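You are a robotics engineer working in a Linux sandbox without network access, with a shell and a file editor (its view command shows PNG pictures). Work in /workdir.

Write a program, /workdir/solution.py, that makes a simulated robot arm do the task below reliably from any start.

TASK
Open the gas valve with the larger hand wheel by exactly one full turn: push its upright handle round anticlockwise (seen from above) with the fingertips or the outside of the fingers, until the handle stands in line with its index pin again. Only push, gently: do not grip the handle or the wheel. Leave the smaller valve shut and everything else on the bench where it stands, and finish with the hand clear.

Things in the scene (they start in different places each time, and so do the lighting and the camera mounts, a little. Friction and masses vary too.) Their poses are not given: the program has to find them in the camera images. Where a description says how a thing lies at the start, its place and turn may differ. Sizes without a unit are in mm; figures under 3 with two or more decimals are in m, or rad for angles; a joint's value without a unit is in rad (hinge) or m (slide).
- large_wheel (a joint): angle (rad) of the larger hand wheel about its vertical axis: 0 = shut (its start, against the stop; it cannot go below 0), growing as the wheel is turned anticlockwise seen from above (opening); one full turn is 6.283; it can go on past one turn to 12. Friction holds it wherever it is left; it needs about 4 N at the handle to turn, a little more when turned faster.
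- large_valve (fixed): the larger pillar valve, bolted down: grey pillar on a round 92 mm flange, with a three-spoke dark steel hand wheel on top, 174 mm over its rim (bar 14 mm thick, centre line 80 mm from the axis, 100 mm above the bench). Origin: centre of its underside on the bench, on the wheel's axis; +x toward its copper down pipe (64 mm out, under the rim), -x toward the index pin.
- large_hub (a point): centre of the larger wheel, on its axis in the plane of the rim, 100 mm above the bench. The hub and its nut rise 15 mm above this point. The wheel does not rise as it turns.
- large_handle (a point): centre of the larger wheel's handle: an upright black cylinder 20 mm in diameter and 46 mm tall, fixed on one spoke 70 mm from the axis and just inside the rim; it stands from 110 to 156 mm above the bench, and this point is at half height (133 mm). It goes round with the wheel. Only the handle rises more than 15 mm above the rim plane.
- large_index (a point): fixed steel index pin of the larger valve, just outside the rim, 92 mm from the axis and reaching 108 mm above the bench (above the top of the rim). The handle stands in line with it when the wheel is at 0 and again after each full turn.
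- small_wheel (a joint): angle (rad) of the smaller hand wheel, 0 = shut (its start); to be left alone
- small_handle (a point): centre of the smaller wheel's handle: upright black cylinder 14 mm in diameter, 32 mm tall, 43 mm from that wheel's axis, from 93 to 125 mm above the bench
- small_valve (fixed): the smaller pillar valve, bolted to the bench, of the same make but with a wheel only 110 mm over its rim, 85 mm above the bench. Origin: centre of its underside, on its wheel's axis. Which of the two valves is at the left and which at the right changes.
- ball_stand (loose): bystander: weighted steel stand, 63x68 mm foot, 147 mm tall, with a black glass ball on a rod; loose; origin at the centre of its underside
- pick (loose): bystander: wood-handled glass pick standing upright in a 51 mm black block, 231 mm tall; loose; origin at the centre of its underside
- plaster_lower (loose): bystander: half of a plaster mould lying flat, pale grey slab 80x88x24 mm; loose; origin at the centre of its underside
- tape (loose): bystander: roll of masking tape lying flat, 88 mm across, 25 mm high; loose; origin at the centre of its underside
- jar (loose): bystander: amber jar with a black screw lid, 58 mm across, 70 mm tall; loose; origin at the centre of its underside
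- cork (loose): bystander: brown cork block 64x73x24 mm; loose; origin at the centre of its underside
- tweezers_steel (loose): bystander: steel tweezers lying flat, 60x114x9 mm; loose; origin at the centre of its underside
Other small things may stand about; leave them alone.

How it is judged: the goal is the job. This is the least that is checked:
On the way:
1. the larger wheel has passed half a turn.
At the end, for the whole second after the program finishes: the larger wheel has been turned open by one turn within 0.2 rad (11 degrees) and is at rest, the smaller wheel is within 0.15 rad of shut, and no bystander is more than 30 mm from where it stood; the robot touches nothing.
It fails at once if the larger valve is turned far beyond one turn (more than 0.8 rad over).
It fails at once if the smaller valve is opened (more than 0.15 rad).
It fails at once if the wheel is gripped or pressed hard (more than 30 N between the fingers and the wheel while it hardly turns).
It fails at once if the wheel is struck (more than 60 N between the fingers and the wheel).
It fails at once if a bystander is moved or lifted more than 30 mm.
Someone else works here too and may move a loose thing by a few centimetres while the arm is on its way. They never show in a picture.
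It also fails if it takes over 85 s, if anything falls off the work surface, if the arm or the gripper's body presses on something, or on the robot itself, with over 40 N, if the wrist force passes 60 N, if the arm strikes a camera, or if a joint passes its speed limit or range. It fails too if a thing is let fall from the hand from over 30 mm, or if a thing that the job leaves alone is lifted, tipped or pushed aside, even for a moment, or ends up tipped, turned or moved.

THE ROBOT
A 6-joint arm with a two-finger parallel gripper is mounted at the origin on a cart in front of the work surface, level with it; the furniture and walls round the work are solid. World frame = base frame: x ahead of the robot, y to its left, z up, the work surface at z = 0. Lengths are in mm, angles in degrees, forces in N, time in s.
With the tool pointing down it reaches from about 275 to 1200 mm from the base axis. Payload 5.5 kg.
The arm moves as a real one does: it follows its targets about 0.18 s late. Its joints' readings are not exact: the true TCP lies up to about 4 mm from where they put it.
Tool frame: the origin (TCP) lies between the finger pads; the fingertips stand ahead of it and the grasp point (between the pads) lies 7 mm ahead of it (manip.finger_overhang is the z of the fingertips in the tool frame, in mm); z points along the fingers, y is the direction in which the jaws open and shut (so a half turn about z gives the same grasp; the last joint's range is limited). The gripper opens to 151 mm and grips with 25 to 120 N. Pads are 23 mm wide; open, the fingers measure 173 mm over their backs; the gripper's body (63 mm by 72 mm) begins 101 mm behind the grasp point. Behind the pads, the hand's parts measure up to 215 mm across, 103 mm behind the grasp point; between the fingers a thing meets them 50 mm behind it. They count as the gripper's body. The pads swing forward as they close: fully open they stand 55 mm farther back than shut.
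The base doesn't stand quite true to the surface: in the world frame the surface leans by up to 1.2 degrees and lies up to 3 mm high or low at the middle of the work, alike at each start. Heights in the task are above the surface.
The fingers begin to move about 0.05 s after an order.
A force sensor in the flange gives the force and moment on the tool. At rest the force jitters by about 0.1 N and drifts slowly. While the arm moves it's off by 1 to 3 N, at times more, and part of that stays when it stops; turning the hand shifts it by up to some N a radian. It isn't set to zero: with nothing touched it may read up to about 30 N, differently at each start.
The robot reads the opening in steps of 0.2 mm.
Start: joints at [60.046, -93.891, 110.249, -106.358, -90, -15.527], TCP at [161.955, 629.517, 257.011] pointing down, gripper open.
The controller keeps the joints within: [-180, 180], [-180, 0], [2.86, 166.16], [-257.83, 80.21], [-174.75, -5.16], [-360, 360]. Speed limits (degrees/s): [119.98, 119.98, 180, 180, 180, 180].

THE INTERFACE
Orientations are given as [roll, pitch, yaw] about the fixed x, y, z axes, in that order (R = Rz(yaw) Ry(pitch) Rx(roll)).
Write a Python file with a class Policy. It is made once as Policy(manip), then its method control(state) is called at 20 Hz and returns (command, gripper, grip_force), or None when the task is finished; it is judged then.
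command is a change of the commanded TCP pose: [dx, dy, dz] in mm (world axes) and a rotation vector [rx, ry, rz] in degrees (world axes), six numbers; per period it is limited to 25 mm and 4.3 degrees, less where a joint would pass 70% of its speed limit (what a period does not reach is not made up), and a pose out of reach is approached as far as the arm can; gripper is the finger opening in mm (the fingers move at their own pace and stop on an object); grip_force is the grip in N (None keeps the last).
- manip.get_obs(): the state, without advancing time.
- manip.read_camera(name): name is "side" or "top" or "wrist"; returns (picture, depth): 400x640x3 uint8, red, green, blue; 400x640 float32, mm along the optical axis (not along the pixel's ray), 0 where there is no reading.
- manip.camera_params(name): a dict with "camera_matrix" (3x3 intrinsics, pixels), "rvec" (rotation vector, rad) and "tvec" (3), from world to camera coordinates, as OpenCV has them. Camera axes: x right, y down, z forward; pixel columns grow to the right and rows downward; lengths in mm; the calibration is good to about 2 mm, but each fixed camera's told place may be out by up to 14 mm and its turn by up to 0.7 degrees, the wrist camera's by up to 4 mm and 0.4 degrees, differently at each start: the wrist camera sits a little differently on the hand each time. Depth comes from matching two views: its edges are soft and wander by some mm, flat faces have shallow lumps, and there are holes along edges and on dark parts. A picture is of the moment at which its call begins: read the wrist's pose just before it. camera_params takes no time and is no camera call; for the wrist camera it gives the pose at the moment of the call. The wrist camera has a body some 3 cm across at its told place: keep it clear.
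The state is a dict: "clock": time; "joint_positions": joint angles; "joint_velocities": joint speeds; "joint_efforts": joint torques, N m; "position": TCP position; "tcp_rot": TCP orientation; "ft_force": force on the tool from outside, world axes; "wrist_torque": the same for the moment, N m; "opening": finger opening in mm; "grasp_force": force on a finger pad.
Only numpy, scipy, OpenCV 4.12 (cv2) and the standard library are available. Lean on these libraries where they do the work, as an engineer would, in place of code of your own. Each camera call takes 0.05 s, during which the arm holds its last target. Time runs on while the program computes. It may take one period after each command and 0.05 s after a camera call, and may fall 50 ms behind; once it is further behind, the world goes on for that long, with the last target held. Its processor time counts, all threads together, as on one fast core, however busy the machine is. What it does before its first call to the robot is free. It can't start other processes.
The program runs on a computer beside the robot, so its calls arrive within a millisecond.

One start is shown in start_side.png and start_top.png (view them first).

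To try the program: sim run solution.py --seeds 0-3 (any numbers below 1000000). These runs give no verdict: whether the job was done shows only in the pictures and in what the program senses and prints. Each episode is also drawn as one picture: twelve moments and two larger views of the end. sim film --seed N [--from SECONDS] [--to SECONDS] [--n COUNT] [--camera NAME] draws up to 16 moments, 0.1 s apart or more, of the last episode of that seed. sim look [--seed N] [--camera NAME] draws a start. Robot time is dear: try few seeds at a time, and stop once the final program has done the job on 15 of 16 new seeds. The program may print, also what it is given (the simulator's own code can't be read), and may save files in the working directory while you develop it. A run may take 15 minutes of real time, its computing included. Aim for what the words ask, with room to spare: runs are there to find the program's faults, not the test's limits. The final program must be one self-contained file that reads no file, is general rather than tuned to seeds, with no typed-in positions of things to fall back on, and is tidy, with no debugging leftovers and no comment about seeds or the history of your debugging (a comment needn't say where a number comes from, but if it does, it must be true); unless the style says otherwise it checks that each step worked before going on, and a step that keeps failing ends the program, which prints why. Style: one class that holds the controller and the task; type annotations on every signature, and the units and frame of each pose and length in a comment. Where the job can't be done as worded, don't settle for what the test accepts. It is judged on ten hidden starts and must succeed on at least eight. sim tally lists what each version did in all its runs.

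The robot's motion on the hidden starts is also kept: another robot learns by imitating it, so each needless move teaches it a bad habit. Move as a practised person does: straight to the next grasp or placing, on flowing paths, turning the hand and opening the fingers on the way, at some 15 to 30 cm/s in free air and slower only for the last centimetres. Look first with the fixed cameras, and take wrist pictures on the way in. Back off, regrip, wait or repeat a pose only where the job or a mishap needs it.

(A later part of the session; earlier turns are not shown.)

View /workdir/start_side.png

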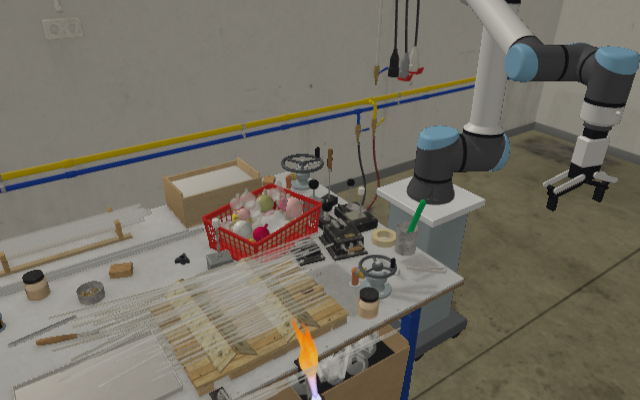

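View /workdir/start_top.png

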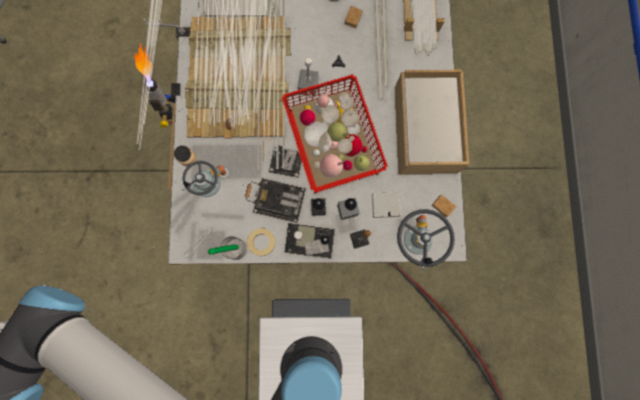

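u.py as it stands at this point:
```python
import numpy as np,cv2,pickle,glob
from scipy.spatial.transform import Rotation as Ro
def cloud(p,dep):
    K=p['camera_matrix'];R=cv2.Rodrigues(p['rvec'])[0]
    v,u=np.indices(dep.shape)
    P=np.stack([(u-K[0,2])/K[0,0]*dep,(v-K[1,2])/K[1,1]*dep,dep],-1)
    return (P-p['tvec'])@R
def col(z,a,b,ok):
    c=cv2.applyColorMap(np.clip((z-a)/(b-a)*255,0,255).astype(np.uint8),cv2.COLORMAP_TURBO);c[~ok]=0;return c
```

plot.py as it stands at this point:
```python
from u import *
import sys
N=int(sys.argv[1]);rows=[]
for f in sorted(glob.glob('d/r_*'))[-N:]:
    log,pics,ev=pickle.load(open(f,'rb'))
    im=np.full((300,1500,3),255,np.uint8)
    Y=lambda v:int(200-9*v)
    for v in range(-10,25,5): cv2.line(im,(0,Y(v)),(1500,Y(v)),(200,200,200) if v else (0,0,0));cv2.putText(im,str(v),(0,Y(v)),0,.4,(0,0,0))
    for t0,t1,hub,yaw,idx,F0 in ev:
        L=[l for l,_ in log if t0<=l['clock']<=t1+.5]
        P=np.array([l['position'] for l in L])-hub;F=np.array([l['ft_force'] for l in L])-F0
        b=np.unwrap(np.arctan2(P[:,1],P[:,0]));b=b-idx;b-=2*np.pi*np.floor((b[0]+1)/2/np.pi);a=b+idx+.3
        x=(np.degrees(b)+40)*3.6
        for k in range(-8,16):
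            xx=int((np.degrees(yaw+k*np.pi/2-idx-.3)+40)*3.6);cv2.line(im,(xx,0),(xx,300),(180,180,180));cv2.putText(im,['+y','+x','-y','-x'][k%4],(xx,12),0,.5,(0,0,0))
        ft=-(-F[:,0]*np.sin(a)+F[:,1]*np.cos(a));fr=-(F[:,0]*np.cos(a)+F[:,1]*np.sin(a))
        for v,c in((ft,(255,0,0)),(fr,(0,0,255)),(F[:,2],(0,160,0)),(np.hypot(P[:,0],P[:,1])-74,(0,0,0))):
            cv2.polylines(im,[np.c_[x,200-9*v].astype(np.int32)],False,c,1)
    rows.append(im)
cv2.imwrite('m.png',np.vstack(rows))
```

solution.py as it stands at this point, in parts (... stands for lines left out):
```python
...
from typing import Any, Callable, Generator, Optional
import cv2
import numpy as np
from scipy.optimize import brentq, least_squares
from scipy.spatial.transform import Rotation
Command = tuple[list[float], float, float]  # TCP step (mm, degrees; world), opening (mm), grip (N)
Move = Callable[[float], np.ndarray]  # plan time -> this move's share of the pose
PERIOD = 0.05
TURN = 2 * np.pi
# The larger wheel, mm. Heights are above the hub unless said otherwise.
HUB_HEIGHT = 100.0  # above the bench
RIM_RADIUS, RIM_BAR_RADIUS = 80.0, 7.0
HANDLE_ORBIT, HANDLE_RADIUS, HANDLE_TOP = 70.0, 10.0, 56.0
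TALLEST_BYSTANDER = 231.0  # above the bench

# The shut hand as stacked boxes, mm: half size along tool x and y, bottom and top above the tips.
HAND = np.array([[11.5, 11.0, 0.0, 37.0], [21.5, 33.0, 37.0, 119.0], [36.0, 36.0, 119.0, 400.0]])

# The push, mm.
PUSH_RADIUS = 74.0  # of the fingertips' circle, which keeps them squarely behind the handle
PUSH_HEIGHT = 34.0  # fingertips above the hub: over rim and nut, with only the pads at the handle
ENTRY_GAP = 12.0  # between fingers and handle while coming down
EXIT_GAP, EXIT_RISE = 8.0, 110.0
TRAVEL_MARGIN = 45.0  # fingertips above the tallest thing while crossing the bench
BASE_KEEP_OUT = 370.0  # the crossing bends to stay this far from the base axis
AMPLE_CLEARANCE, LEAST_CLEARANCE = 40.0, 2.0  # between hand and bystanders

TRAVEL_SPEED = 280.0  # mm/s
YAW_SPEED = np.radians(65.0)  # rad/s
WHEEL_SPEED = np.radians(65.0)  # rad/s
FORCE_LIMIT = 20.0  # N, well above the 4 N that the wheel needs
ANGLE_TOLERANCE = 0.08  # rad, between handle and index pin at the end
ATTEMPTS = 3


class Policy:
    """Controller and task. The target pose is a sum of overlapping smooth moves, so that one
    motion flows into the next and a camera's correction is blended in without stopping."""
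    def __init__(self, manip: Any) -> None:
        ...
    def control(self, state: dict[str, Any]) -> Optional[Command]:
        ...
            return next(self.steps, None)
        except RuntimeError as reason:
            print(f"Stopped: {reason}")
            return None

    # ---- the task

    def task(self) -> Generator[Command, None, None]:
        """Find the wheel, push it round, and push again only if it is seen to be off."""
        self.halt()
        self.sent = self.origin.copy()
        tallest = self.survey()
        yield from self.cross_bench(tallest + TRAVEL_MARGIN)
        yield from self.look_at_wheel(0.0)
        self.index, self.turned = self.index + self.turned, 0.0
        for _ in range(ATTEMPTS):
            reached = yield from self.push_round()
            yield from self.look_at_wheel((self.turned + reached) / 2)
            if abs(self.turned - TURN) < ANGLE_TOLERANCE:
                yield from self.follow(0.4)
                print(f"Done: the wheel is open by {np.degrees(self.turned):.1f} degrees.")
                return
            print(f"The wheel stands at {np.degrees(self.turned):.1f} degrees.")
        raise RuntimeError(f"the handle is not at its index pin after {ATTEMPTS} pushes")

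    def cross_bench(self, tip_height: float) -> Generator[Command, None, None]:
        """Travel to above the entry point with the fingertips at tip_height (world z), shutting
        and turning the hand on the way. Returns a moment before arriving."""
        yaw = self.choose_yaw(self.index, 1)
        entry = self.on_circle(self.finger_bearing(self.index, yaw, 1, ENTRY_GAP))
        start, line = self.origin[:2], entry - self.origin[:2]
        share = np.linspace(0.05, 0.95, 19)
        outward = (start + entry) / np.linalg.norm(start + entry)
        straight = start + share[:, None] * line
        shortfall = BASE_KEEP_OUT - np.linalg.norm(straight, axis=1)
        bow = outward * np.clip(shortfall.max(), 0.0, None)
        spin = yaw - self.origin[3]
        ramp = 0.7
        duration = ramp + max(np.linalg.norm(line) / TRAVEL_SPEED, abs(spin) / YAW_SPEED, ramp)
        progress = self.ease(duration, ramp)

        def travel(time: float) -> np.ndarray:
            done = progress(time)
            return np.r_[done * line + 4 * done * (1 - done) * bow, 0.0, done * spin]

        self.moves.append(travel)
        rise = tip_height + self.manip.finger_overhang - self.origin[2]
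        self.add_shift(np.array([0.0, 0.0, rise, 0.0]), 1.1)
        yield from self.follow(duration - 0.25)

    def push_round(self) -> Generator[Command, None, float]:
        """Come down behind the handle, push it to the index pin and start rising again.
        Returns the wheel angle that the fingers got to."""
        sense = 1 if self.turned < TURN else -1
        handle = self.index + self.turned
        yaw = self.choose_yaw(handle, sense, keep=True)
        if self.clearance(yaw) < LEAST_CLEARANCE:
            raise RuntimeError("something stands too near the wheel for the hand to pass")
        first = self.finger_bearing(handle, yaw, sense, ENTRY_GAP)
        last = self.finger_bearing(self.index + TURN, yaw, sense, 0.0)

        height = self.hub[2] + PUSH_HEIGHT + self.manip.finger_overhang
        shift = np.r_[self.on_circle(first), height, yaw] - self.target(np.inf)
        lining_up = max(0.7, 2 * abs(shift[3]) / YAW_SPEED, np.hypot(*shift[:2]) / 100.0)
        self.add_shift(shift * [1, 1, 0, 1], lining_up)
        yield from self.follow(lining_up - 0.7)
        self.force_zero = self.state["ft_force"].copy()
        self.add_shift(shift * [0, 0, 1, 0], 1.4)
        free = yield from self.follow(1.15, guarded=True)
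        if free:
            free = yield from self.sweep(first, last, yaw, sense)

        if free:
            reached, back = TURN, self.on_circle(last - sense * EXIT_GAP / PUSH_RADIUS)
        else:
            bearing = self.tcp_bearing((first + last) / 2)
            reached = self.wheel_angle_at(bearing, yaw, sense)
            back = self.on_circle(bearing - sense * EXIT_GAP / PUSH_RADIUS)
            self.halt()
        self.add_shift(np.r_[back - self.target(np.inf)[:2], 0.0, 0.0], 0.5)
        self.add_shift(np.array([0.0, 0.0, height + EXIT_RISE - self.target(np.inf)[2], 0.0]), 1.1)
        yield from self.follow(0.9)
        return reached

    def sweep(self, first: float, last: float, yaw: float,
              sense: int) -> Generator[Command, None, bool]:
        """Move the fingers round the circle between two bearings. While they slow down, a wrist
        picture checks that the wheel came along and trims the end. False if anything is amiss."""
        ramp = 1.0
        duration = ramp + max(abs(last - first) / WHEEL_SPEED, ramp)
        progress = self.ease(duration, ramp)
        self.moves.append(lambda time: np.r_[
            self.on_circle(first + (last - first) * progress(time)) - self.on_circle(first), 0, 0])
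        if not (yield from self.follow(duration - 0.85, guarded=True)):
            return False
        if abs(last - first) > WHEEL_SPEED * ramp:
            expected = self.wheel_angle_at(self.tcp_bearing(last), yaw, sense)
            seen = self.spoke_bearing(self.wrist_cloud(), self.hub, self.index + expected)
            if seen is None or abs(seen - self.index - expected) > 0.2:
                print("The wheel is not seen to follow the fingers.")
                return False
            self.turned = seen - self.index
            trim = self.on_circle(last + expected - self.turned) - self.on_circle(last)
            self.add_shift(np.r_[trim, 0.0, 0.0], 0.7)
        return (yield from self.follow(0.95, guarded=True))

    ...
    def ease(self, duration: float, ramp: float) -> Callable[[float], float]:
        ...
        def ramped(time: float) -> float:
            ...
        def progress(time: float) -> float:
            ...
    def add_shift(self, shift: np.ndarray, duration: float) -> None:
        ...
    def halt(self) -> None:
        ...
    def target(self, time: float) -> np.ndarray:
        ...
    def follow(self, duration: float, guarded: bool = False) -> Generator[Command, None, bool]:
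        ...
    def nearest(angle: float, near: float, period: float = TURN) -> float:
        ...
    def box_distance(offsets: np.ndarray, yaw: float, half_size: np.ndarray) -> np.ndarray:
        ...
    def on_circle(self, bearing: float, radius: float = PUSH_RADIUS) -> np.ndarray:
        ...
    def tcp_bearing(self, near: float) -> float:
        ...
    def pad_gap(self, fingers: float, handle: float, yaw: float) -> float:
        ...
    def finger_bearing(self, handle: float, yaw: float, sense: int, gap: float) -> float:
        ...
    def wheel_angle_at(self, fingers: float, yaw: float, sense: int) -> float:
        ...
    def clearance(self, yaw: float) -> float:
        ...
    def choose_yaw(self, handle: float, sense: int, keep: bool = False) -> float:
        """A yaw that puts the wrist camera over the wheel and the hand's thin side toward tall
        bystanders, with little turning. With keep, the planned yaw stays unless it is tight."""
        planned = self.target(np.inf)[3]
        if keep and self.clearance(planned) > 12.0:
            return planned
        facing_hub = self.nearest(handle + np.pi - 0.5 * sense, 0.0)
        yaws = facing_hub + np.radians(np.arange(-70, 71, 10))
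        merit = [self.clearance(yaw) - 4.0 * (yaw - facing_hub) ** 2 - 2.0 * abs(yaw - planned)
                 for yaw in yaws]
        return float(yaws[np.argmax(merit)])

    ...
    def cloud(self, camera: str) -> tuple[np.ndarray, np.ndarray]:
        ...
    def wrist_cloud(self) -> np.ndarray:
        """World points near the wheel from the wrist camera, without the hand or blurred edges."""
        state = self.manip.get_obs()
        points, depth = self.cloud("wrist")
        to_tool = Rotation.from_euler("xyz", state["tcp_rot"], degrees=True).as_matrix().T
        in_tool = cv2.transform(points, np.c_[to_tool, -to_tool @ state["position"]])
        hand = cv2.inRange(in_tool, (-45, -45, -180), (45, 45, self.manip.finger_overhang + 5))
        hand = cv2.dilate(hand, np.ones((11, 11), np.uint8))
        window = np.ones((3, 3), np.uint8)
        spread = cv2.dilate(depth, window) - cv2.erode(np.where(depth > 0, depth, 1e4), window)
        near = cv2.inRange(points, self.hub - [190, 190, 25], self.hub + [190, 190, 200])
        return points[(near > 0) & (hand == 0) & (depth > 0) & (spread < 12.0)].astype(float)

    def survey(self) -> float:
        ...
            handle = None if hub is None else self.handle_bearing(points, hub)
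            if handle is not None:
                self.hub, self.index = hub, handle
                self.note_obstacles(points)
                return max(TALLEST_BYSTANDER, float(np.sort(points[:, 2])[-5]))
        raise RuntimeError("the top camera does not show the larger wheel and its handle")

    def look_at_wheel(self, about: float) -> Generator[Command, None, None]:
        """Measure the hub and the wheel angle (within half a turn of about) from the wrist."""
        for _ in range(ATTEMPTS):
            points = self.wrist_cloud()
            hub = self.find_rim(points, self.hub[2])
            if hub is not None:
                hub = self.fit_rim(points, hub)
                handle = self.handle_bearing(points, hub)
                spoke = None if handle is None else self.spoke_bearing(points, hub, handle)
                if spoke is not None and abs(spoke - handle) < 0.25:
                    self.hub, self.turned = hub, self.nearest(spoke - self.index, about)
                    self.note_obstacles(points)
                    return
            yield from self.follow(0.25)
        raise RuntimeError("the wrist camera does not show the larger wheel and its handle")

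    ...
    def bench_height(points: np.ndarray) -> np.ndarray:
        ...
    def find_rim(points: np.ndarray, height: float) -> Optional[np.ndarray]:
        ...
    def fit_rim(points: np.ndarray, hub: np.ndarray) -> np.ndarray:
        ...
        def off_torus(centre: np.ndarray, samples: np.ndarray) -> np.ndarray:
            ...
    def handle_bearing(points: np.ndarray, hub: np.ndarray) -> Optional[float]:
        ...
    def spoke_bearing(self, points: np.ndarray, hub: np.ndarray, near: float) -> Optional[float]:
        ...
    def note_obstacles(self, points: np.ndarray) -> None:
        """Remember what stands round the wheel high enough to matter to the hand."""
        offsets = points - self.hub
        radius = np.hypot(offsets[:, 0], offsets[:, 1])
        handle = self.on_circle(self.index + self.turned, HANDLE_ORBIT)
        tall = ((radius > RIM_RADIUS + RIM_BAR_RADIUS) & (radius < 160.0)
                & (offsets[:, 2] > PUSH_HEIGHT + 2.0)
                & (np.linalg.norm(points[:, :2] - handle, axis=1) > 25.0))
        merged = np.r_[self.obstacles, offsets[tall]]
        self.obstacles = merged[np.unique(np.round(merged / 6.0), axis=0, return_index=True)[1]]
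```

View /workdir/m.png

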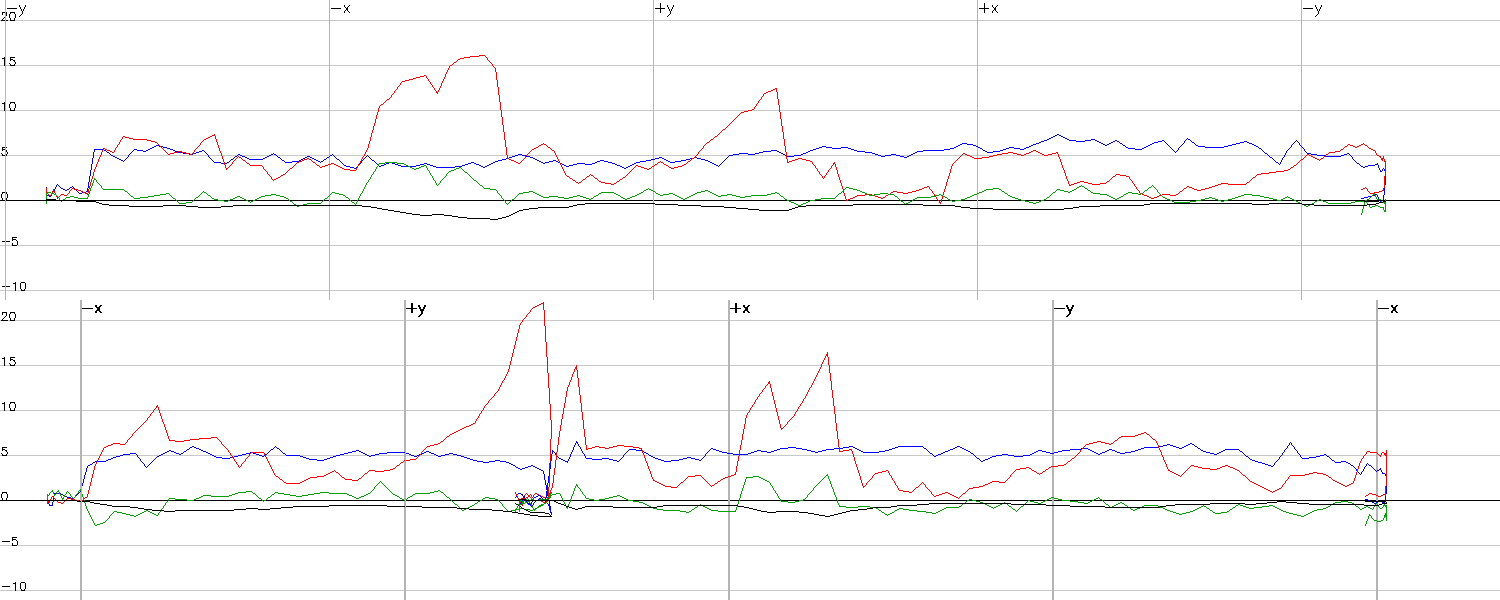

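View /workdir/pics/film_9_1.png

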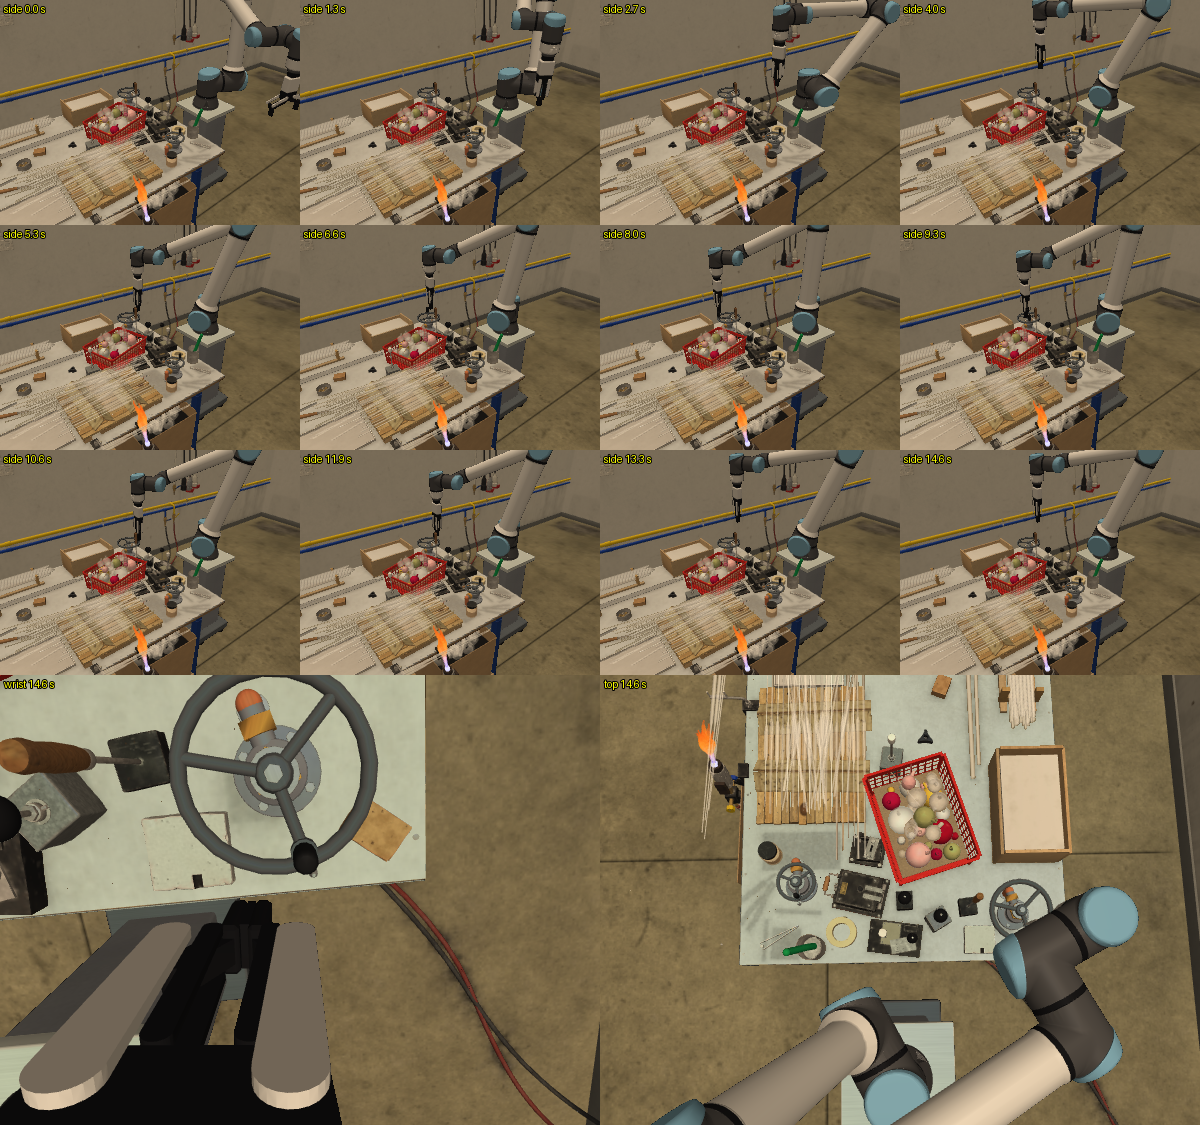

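```bash
cd /workdir; cat > chk.py <<'E'
from u import *
import sys
np.set_printoptions(precision=1,suppress=True)
rows=[]
for f in sorted(glob.glob('d/r_*'))[-int(sys.argv[1]):]:
    log,pics,ev=pickle.load(open(f,'rb'))
    for n,p,im,dep,st in pics:
        if n!='wrist':continue
        T=Ro.from_euler('xyz',st['tcp_rot'],degrees=True).as_matrix()
        Q=(cloud(p,dep)[dep>0]-st['position'])@T
        k=(abs(Q[:,2]+80)<25)&(abs(Q[:,1])<45)&(Q[:,0]>14)&(Q[:,0]<30)
        k2=(abs(Q[:,2]-5)<12)&(abs(Q[:,1])<20)&(abs(Q[:,0]-11)<8)
        print(f[-8:],round(st['clock'],1),'link x',np.median(Q[k,0]).round(1),'y',np.percentile(Q[k,1],[2,98]),'pad',np.median(Q[k2,0]).round(1),np.percentile(Q[k2,1],[3,97]), 'ztop',np.percentile(Q[(abs(Q[:,1])<45)&(Q[:,0]>18)&(Q[:,0]<30)&(Q[:,2]<0),2],[1,99]))
    a,b=pics[0][2],pics[-1][2]
    s=np.s_[130:285,150:490]
    rows.append(cv2.resize(np.hstack([a[s],b[s],cv2.absdiff(a,b)[s]])[...,::-1],None,fx=1.7,fy=1.7))
cv2.imwrite('m.png',np.vstack(rows))
E
python chk.py 2
python -c "
from u import *
d=pickle.load(open('d/p1.pkl','rb'))[3];p,im,dep=d['wrist'];P=cloud(p,dep)[dep>0]
k=(P[:,0]>560)&(P[:,2]>100);print(np.histogram(P[k,2],np.arange(100,150,3)),np.percentile(P[k,0],[1,50]))"
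```

View /workdir/m.png

```text
0780.pkl 3.9 link x 19.0 y [-33.5  29. ] pad 9.7 [-11.4   8.4] ztop [-130.7  -42.4]
0780.pkl 10.9 link x 19.0 y [-33.5  29. ] pad 9.4 [-12.   18.9] ztop [-130.7  -41.7]
0780.pkl 12.8 link x 19.0 y [-33.5  29. ] pad 10.0 [-11.7   8.4] ztop [-130.7  -42.3]
0780.pkl 13.2 link x 19.0 y [-33.3  28.9] pad 9.8 [-12.8   8.5] ztop [-130.7  -42.1]
4819.pkl 3.6 link x 18.1 y [-29.7  32.8] pad 8.9 [-7.6 11.4] ztop [-130.9  -43.6]
4819.pkl 8.4 link x 18.1 y [-29.7  32.8] pad 8.7 [-9.3 11.4] ztop [-130.8  -43.6]
4819.pkl 13.4 link x 18.1 y [-29.7  32.8] pad 9.5 [-8.3 17.5] ztop [-130.8  -42.2]
4819.pkl 15.2 link x 18.1 y [-29.7  32.9] pad 8.9 [-8.7 11.5] ztop [-130.9  -42.3]
4819.pkl 15.7 link x 18.1 y [-29.5  32.9] pad 9.0 [-7.8 11.5] ztop [-130.8  -43.3]
(array([1782,  723,  759,  805, 1526, 1471,  499,  520,  559, 1470,  855,
          1,    0,    0,    0,    0]), array([100, 103, 106, 109, 112, 115, 118, 121, 124, 127, 130, 133, 136,
       139, 142, 145, 148])) [591.93738094 606.75590342]
```

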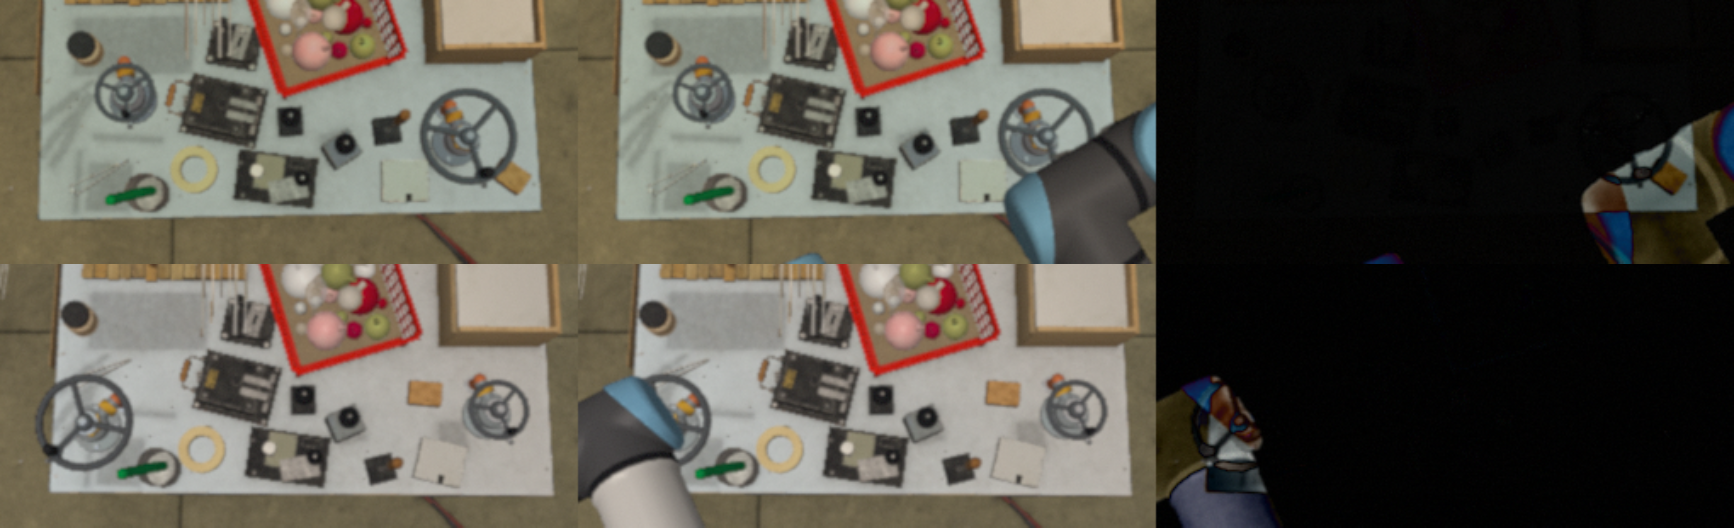

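```bash
cd /workdir; python - <<'E'
s=open('solution.py').read()
def rep(a,b):
    global s
    assert s.count(a)==1,a
    s=s.replace(a,b)
rep('''PUSH_RADIUS = 74.0  # of the fingertips' circle, which keeps them squarely behind the handle
PUSH_HEIGHT = 34.0 ''','''PUSH_RADIUS = 80.0  # of the fingertips' circle: a little outside the handle, so the pads don't wedge
PUSH_HEIGHT = 37.0 ''')
rep('''119.0, 400.0]])
''','''119.0, 400.0]])
LINK_FACE = 20.8  # tool x of the finger links' flat sides, which the wrist camera sees
''')
rep("np.arange(-70, 71, 10)","np.arange(-90, 91, 5)")
rep("PUSH_HEIGHT + 2.0)","PUSH_HEIGHT)")
rep('''        return points[(near > 0) & (hand == 0) & (depth > 0) & (spread < 12.0)].astype(float)
''','''        sharp = (depth > 0) & (spread < 12.0)
        return points[sharp & (near > 0) & (hand == 0)] - self.mount_error(in_tool) @ to_tool

    @staticmethod
    def mount_error(in_tool: np.ndarray) -> np.ndarray:
        """How far (mm, tool frame) a wrist picture's points are off, from where they put the links."""
        links = in_tool[cv2.inRange(in_tool, (14, -45, -105), (30, 45, -55)) > 0]
        if len(links) < 500:
            return np.zeros(3)
        sides = np.percentile(links[:, 1], [2, 98])
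        return np.array([np.median(links[:, 0]) - LINK_FACE, sides.mean(), 0.0], dtype=float)
''')
open('solution.py','w').write(s)
E
python mkdbg.py; sim run dbg.py --seeds 0,1,20,29; python plot.py 4
```

View /workdir/m.png

```text
seed 0: ran (14.35 s)
  peaks (forces smoothed over 0.04 s; joint_speed as a share of its limit): {'wrist_N': 8.23, 'joint_speed': 0.31}
  printed:
    top: hub [452.1 361.9 100. ] idx 137.4 tall 231
    look: hub [440.  360.4 107.6] idx 139.3 t 3.65 nobs 48
    yaw -131 rel -62 clear 18.3
    F max/med [9.4 5.7] trim mm [1.4 0.9]
    Done: the wheel is open by 359.3 degrees.
    end hub [440.1 360.8 107.5] gaps [(0.0, 0.1), (3.65, 0.1), (10.65, 0.1), (12.5, 0.1)]
    /workdir/d/r_1799214948506653101.pkl
seed 1: ran (14.85 s)
  peaks (forces smoothed over 0.04 s; joint_speed as a share of its limit): {'wrist_N': 7.62, 'joint_speed': 0.4}
  printed:
    top: hub [ 444.3 -329.1  100. ] idx -166.4 tall 231
    look: hub [ 451.6 -340.3   99.4] idx -163.8 t 4.15 nobs 70
    yaw 75 rel 87 clear 19.8
    F max/med [9.1 5.6] trim mm [0.1 2.3]
    Done: the wheel is open by 357.2 degrees.
    end hub [ 451.9 -340.7   99.4] gaps [(0.0, 0.1), (3.9, 0.1), (4.15, 0.1), (11.15, 0.1), (13.0, 0.1)]
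    /workdir/d/r_1799214947230781433.pkl
seed 20: ran (14.3 s)
  peaks (forces smoothed over 0.04 s; joint_speed as a share of its limit): {'wrist_N': 8.24, 'joint_speed': 0.4}
  printed:
    top: hub [ 466.5 -255.4  100. ] idx -176.8 tall 261
    look: hub [ 465.3 -234.9   99.2] idx -172.6 t 3.6 nobs 98
    yaw -30 rel -9 clear 20.4
    F max/med [9.9 5.5] trim mm [-0.1 -0.5]
    Done: the wheel is open by 357.3 degrees.
    end hub [ 466.3 -235.4   99.6] gaps [(0.0, 0.1), (3.6, 0.1), (10.6, 0.1), (12.45, 0.1)]
    /workdir/d/r_1799214946885411523.pkl
seed 29: ran (14.35 s)
  peaks (forces smoothed over 0.04 s; joint_speed as a share of its limit): {'wrist_N': 8.12, 'joint_speed': 0.38}
  printed:
    top: hub [ 517.4 -296.9  100. ] idx 144.5 tall 231
    look: hub [ 515.3 -294.2  100.3] idx 144.1 t 3.7 nobs 0
    yaw -49 rel 15 clear 40.0
    F max/med [8.9 6. ] trim mm [-0.1 -0.1]
    Done: the wheel is open by 359.6 degrees.
    end hub [ 515.8 -294.7  100.2] gaps [(0.0, 0.1), (3.7, 0.1), (10.65, 0.1), (12.5, 0.1)]
    /workdir/d/r_1799214947707517979.pkl
seed 0 drawn, picture: /workdir/pics/film_13_0.png
seed 1 drawn, picture: /workdir/pics/film_13_1.png
seed 20 drawn, picture: /workdir/pics/film_13_20.png
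seed 29 drawn, picture: /workdir/pics/film_13_29.png
4 run
```

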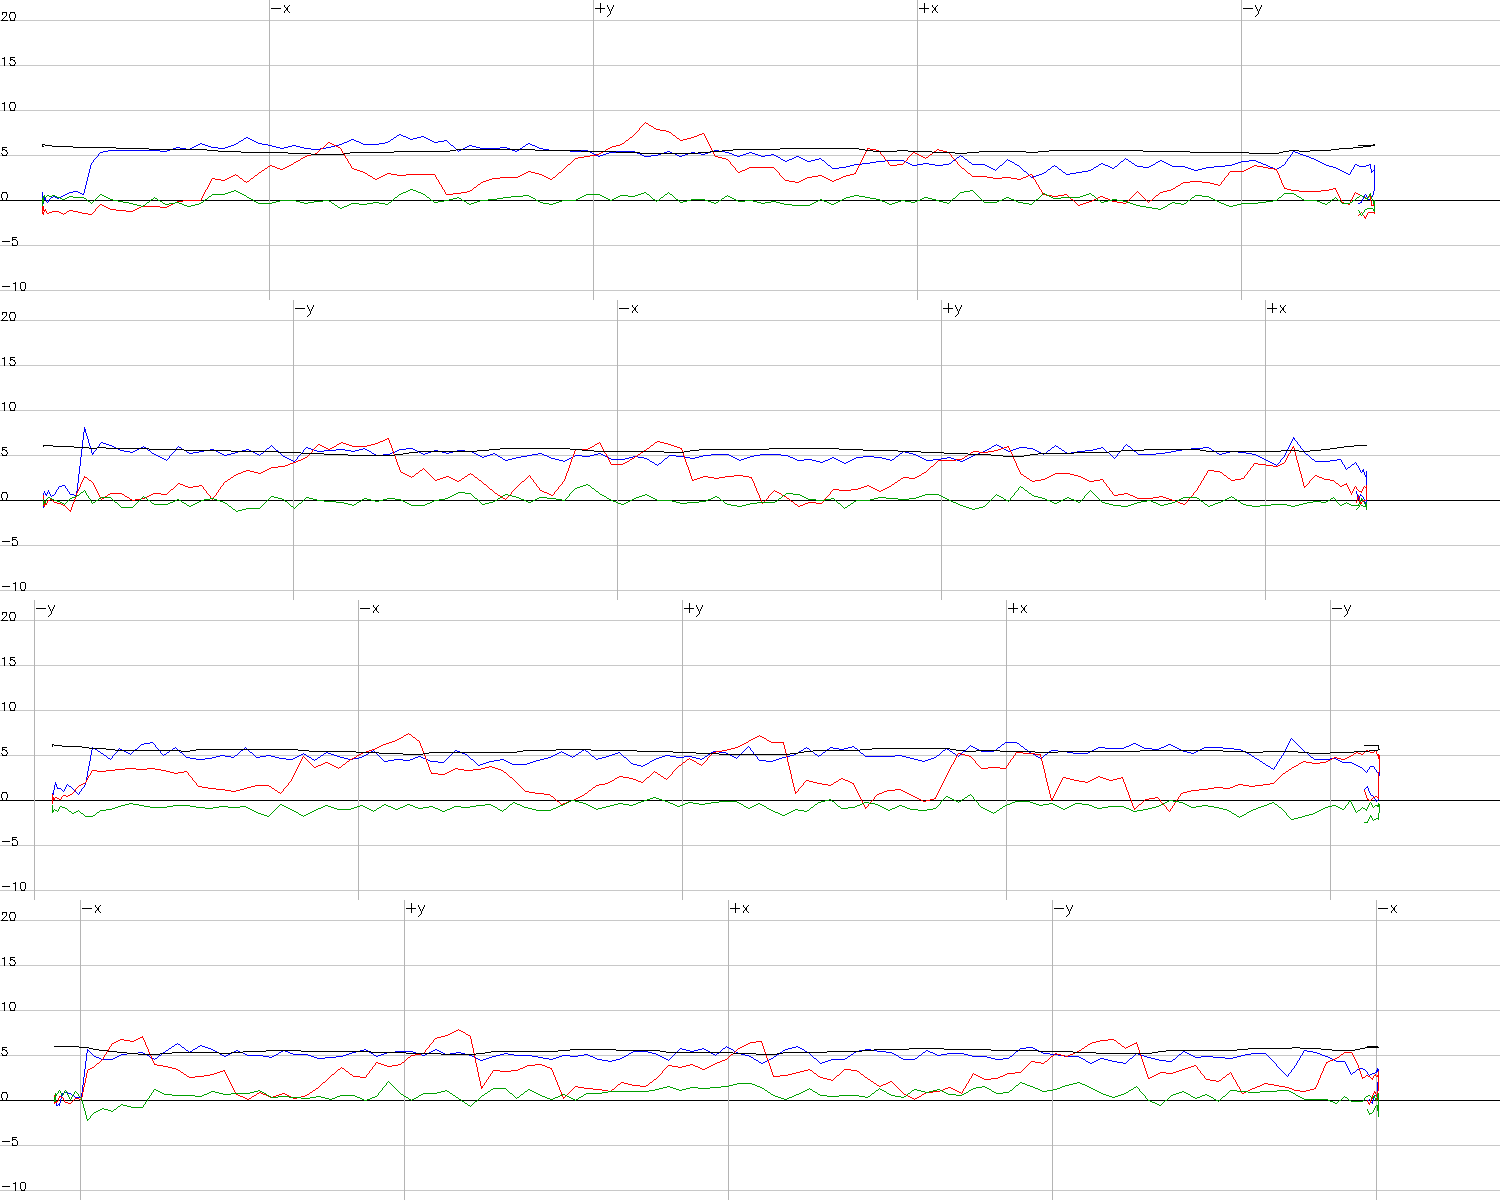

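```bash
cd /workdir; python - <<'E'
s=open('solution.py').read()
def rep(a,b):
    global s
    assert s.count(a)==1,a
    s=s.replace(a,b)
rep('''        yield from self.look_at_wheel(0.0)
''','''        yield from self.look_at_wheel(0.0, known_handle=self.index)
''')
rep('''            reached = yield from self.push_round()
            yield from self.look_at_wheel((self.turned + reached) / 2)
''','''            yield from self.push_round()
            # Whole turns look alike: the wheel cannot have gone back from where it was last seen.
            yield from self.look_at_wheel(min(self.turned + np.pi - 0.06, TURN))
''')
rep('''Generator[Command, None, float]:
        """Come down behind the handle, push it to the index pin and start rising again.
        Returns the wheel angle that the fingers got to."""''','''Generator[Command, None, None]:
        """Come down behind the handle, push it to the index pin and rise again."""''')
rep('''        if free:
            reached, back = TURN, self.on_circle(last - sense * EXIT_GAP / PUSH_RADIUS)
        else:
            bearing = self.tcp_bearing((first + last) / 2)
            reached = self.wheel_angle_at(bearing, yaw, sense)
            back = self.on_circle(bearing - sense * EXIT_GAP / PUSH_RADIUS)
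            self.halt()
        self.add_shift(np.r_[back - self.target(np.inf)[:2], 0.0, 0.0], 0.5)
        self.add_shift(np.array([0.0, 0.0, height + EXIT_RISE - self.target(np.inf)[2], 0.0]), 1.1)
        yield from self.follow(0.9)
        return reached
''','''        if not free:
            self.halt()
        back = self.on_circle(self.tcp_bearing(last) - sense * EXIT_GAP / PUSH_RADIUS)
        shift = np.r_[back, height + EXIT_RISE, yaw] - self.target(np.inf)
        self.add_shift(shift * [1, 1, 0, 0], 0.5)
        self.add_shift(shift * [0, 0, 1, 0], 1.1)
        yield from self.follow(0.9)
''')
rep("duration - 0.85","duration - 0.65")
rep("self.add_shift(np.r_[trim, 0.0, 0.0], 0.7)","self.add_shift(np.r_[trim, 0.0, 0.0], 0.5)")
rep("self.follow(0.95, guarded=True)","self.follow(0.65, guarded=True)")
rep('''    def look_at_wheel(self, about: float) -> Generator[Command, None, None]:
        """Measure the hub and the wheel angle (within half a turn of about) from the wrist."""''',
'''    def look_at_wheel(self, about: float,
                      known_handle: Optional[float] = None) -> Generator[Command, None, None]:
        """Measure the hub and the wheel angle (within half a turn of about) from the wrist.
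        Given the handle's rough bearing, the spokes suffice and the hand may hide the handle."""''')
rep('''                handle = self.handle_bearing(points, hub)
                spoke''','''                handle = self.handle_bearing(points, hub) if known_handle is None else known_handle
                spoke''')
rep("abs(spoke - handle) < 0.25","abs(spoke - handle) < 0.5")
rep("ANGLE_TOLERANCE = 0.08","ANGLE_TOLERANCE = 0.1")
open('solution.py','w').write(s)
E
python chk.py 4 | awk 'NR%4==1'; cp m.png m2.png
cat > spd.py <<'E'
from u import *
import sys
rows=[]
for f in sorted(glob.glob('d/r_*'))[-int(sys.argv[1]):]:
    log,pics,ev=pickle.load(open(f,'rb'))
    t=np.array([l['clock'] for l,_ in log]);P=np.array([l['position'] for l,_ in log])
    v=np.linalg.norm(np.diff(P,axis=0),axis=1)/np.diff(t)
    im=np.full((200,1734,3),255,np.uint8)
    for y in (0,100,200,300):cv2.line(im,(0,190-y//2),(1734,190-y//2),(200,200,200))
    cv2.polylines(im,[np.c_[t[1:]*100,190-v/2].astype(np.int32)],False,(255,0,0))
    cv2.polylines(im,[np.c_[t*100,190-P[:,2]/2].astype(np.int32)],False,(0,150,0))
    rows.append(im);print('min r',np.hypot(*P[:,:2].T).min())
cv2.imwrite('m.png',np.vstack(rows+[cv2.imread('m2.png')]))
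E
python spd.py 4
```

View /workdir/m.png

```text
1523.pkl 3.6 link x 20.5 y [-30.9  31.9] pad 11.0 [-9.7 10.9] ztop [-131.5  -42. ]
1433.pkl 3.9 link x 19.0 y [-33.5  29. ] pad 9.7 [-11.4   8.4] ztop [-130.7  -42.3]
1433.pkl 13.4 link x 19.0 y [-33.5  29. ] pad 9.7 [-12.    8.2] ztop [-130.6  -42. ]
7979.pkl 12.9 link x 18.3 y [-30.6  31.8] pad 9.5 [-8.9 11.6] ztop [-131.6  -43.9]
3101.pkl 12.9 link x 18.1 y [-29.7  32.9] pad 8.8 [-8.7 11.4] ztop [-130.8  -43.5]
min r 362.22929345472727
min r 360.4786651842384
min r 371.198189572886
min r 489.6523591236492
```

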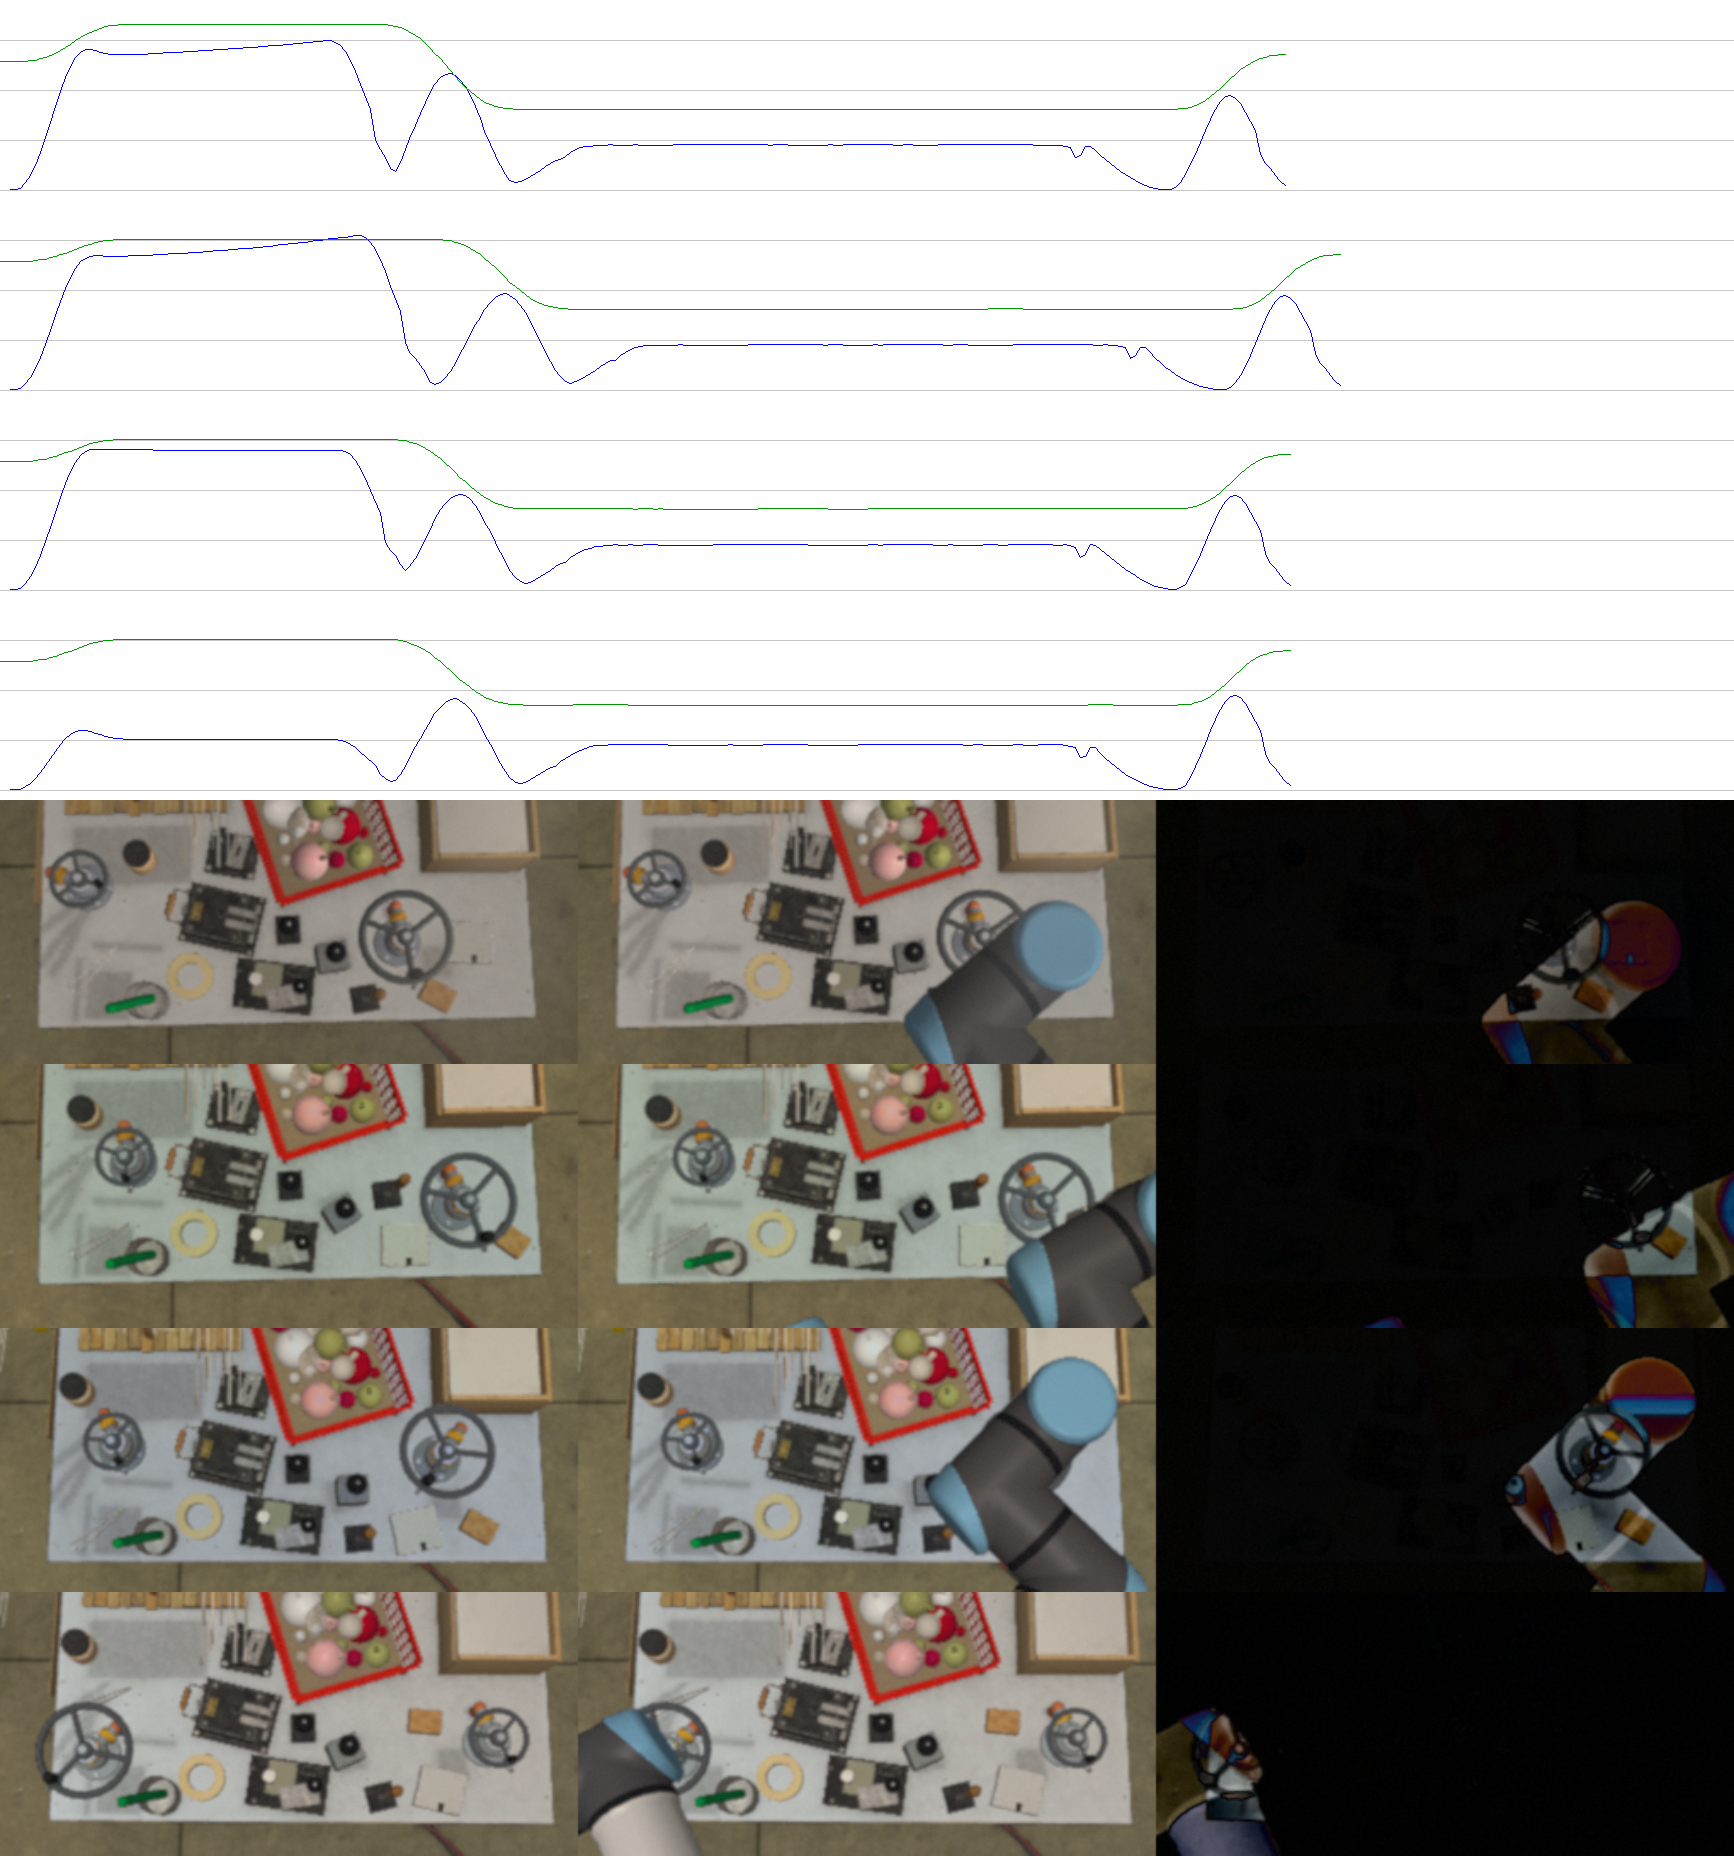

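```bash
cd /workdir; python - <<'E'
import pickle,glob
log,_,_=pickle.load(open(sorted(glob.glob('d/r_*'))[-1],'rb'))
print([(round(l['clock'],2),round(l['opening'])) for l,_ in log[:45:3]])
s=open('solution.py').read()
def rep(a,b):
    global s
    assert s.count(a)==1,a
    s=s.replace(a,b)
rep('''        yield from self.follow(duration - 0.25)
''','''        yield from self.follow(duration - ramp)
        self.add_shift(np.array([0.0, 0.0, -TRAVEL_MARGIN / 2, 0.0]), 1.0)
        yield from self.follow(ramp - 0.25)
        if self.state["opening"] > 3.0:
            yield from self.follow(1.0)
        if self.state["opening"] > 3.0:
            raise RuntimeError("the fingers do not shut")
        if np.linalg.norm(self.state["position"] - self.sent[:3]) > 60.0:
            raise RuntimeError("the arm did not get to the wheel")
''')
rep('''abs(spin) / YAW_SPEED, ramp)''','''abs(spin) / YAW_SPEED, 1.3)''')
rep("YAW_SPEED = np.radians(65.0)","YAW_SPEED = np.radians(78.0)")
rep("Returns a moment before arriving.","Returns as the hand begins to sink there.")
open('solution.py','w').write(s)
E
python mkdbg.py
cat dbg.py > f1.py; cat >> f1.py <<'E'
_Q=Policy
class Policy(_Q):
    n=0
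    def control(s,st):
        if abs(st['clock']-6.5)<.03: st=dict(st,ft_force=st['ft_force']+30)
        return super().control(st)
    def spoke_bearing(s,*a):
        s.n+=1
        return None if s.n==3 else super().spoke_bearing(*a)
E
cat dbg.py > f2.py; cat >> f2.py <<'E'
_Q=Policy
class Policy(_Q):
    n=0
    def sweep(s,first,last,yaw,sense):
        s.n+=1
        return (yield from super().sweep(first,last+(.25 if s.n==1 else 0),yaw,sense))
E
sim run f1.py --seeds 11; sim run f2.py --seeds 14; sim run dbg.py --seeds 1,13,23,35
```

```text
[(0.0, 151), (0.2, 141), (0.35, 119), (0.5, 90), (0.65, 64), (0.8, 41), (0.95, 16), (1.1, 0), (1.25, 0), (1.4, 0), (1.55, 0), (1.7, 0), (1.85, 0), (2.0, 0), (2.15, 0)]
seed 11: ran (19.45 s)
  peaks (forces smoothed over 0.04 s; joint_speed as a share of its limit): {'wrist_N': 7.84, 'joint_speed': 0.34}
  printed:
    top: hub [488.9 338.5 100. ] idx 102.7 tall 231
    look: hub [502.  338.9 104.8] idx 98.4 t 2.6 nobs 2
    yaw -91 rel 19 clear 40.0
    The fingers met 51 N.
    F max/med [8.8 5.7] trim mm [0. 0.]
    The wheel stands at 128.4 degrees.
    look: hub [500.6 340.8 102.7] idx 98.4 t 7.4 nobs 2
    yaw -91 rel 19 clear 40.0
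    The wheel is not seen to follow the fingers.
    F max/med [8.4 5.6] trim mm [0. 0.]
    The wheel stands at 346.5 degrees.
    look: hub [502.3 338.9 105.4] idx 98.4 t 13.55 nobs 2
    yaw -91 rel 19 clear 40.0
    F max/med [7.4 2.4] trim mm [0. 0.]
    Done: the wheel is open by 360.8 degrees.
    end hub [502.3 339.  105.2] gaps [(0.0, 0.1), (2.6, 0.1), (7.4, 0.1), (12.65, 0.1), (13.55, 0.1), (17.6, 0.1)]
    /workdir/d/r_1799215052581359665.pkl
seed 11 drawn, picture: /workdir/pics/film_14_11.png
1 run
seed 14: ran (19.05 s)
  peaks (forces smoothed over 0.04 s; joint_speed as a share of its limit): {'wrist_N': 7.52, 'joint_speed': 0.38}
  printed:
    top: hub [ 462.  -361.5  100. ] idx -124.5 tall 231
    look: hub [ 461.1 -367.8   98.3] idx -121.5 t 4.2 nobs 0
    yaw 42 rel 12 clear 40.0
    F max/med [8.5 5.7] trim mm [ 1.1 -0.7]
    The wheel stands at 374.0 degrees.
    look: hub [ 461.3 -368.5   98.9] idx -121.5 t 13.15 nobs 0
    yaw 42 rel 12 clear 40.0
    F max/med [5.1 1.6] trim mm [0. 0.]
    Done: the wheel is open by 360.0 degrees.
    end hub [ 461.4 -368.4   99.3] gaps [(0.0, 0.1), (4.2, 0.1), (11.6, 0.1), (13.15, 0.1), (17.2, 0.1)]
    /workdir/d/r_1799215080442479299.pkl
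seed 14 drawn, picture: /workdir/pics/film_15_14.png
1 run
seed 1: ran (14.5 s)
  peaks (forces smoothed over 0.04 s; joint_speed as a share of its limit): {'wrist_N': 7.63, 'joint_speed': 0.4}
  printed:
    top: hub [ 444.3 -329.1  100. ] idx -166.4 tall 231
    look: hub [ 451.7 -340.1   99.2] idx -163.9 t 3.9 nobs 67
    yaw 75 rel 87 clear 19.8
    F max/med [8.7 5.6] trim mm [0.1 1.6]
    Done: the wheel is open by 356.9 degrees.
    end hub [ 451.8 -340.8   99.5] gaps [(0.0, 0.1), (3.9, 0.1), (11.1, 0.1), (12.65, 0.1)]
    /workdir/d/r_1799215107617256559.pkl
seed 13: ran (14.2 s)
  peaks (forces smoothed over 0.04 s; joint_speed as a share of its limit): {'wrist_N': 7.87, 'joint_speed': 0.39}
  printed:
    top: hub [ 457.2 -274.7  100. ] idx 151.1 tall 232
    look: hub [ 436.3 -281.    99.9] idx 152.7 t 3.55 nobs 111
    yaw -83 rel -27 clear 35.2
    F max/med [9.4 5.5] trim mm [-0.1 -0.2]
    Done: the wheel is open by 360.1 degrees.
    end hub [ 437.  -281.1   99.5] gaps [(0.0, 0.1), (3.55, 0.1), (10.8, 0.1), (12.35, 0.1)]
    /workdir/d/r_1799215108379796395.pkl
seed 23: ran (13.0 s)
  peaks (forces smoothed over 0.04 s; joint_speed as a share of its limit): {'wrist_N': 8.04, 'joint_speed': 0.32}
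  printed:
    top: hub [583.  272.5 100. ] idx 113.7 tall 231
    look: hub [575.1 284.6 109. ] idx 110.6 t 2.45 nobs 0
    yaw -80 rel 18 clear 40.0
    F max/med [10.   5.7] trim mm [1.6 0.1]
    Done: the wheel is open by 358.5 degrees.
    end hub [575.5 284.2 109.3] gaps [(0.0, 0.1), (2.45, 0.1), (9.6, 0.1), (11.15, 0.1)]
    /workdir/d/r_1799215106666712402.pkl
seed 35: ran (14.85 s)
  peaks (forces smoothed over 0.04 s; joint_speed as a share of its limit): {'wrist_N': 7.97, 'joint_speed': 0.38}
  printed:
    top: hub [ 487.4 -343.2  100. ] idx -107.5 tall 231
    look: hub [ 486.3 -341.1   95. ] idx -104.4 t 4.25 nobs 2
    yaw 84 rel 37 clear 27.1
    F max/med [8.9 5.5] trim mm [ 1.5 -0.8]
    Done: the wheel is open by 359.7 degrees.
    end hub [ 486.4 -341.4   95.2] gaps [(0.0, 0.1), (4.25, 0.1), (11.45, 0.1), (13.0, 0.1)]
    /workdir/d/r_1799215106372710278.pkl
seed 1 drawn, picture: /workdir/pics/film_19_1.png
seed 13 drawn, picture: /workdir/pics/film_19_13.png
seed 23 drawn, picture: /workdir/pics/film_19_23.png
seed 35 drawn, picture: /workdir/pics/film_19_35.png
4 run
```

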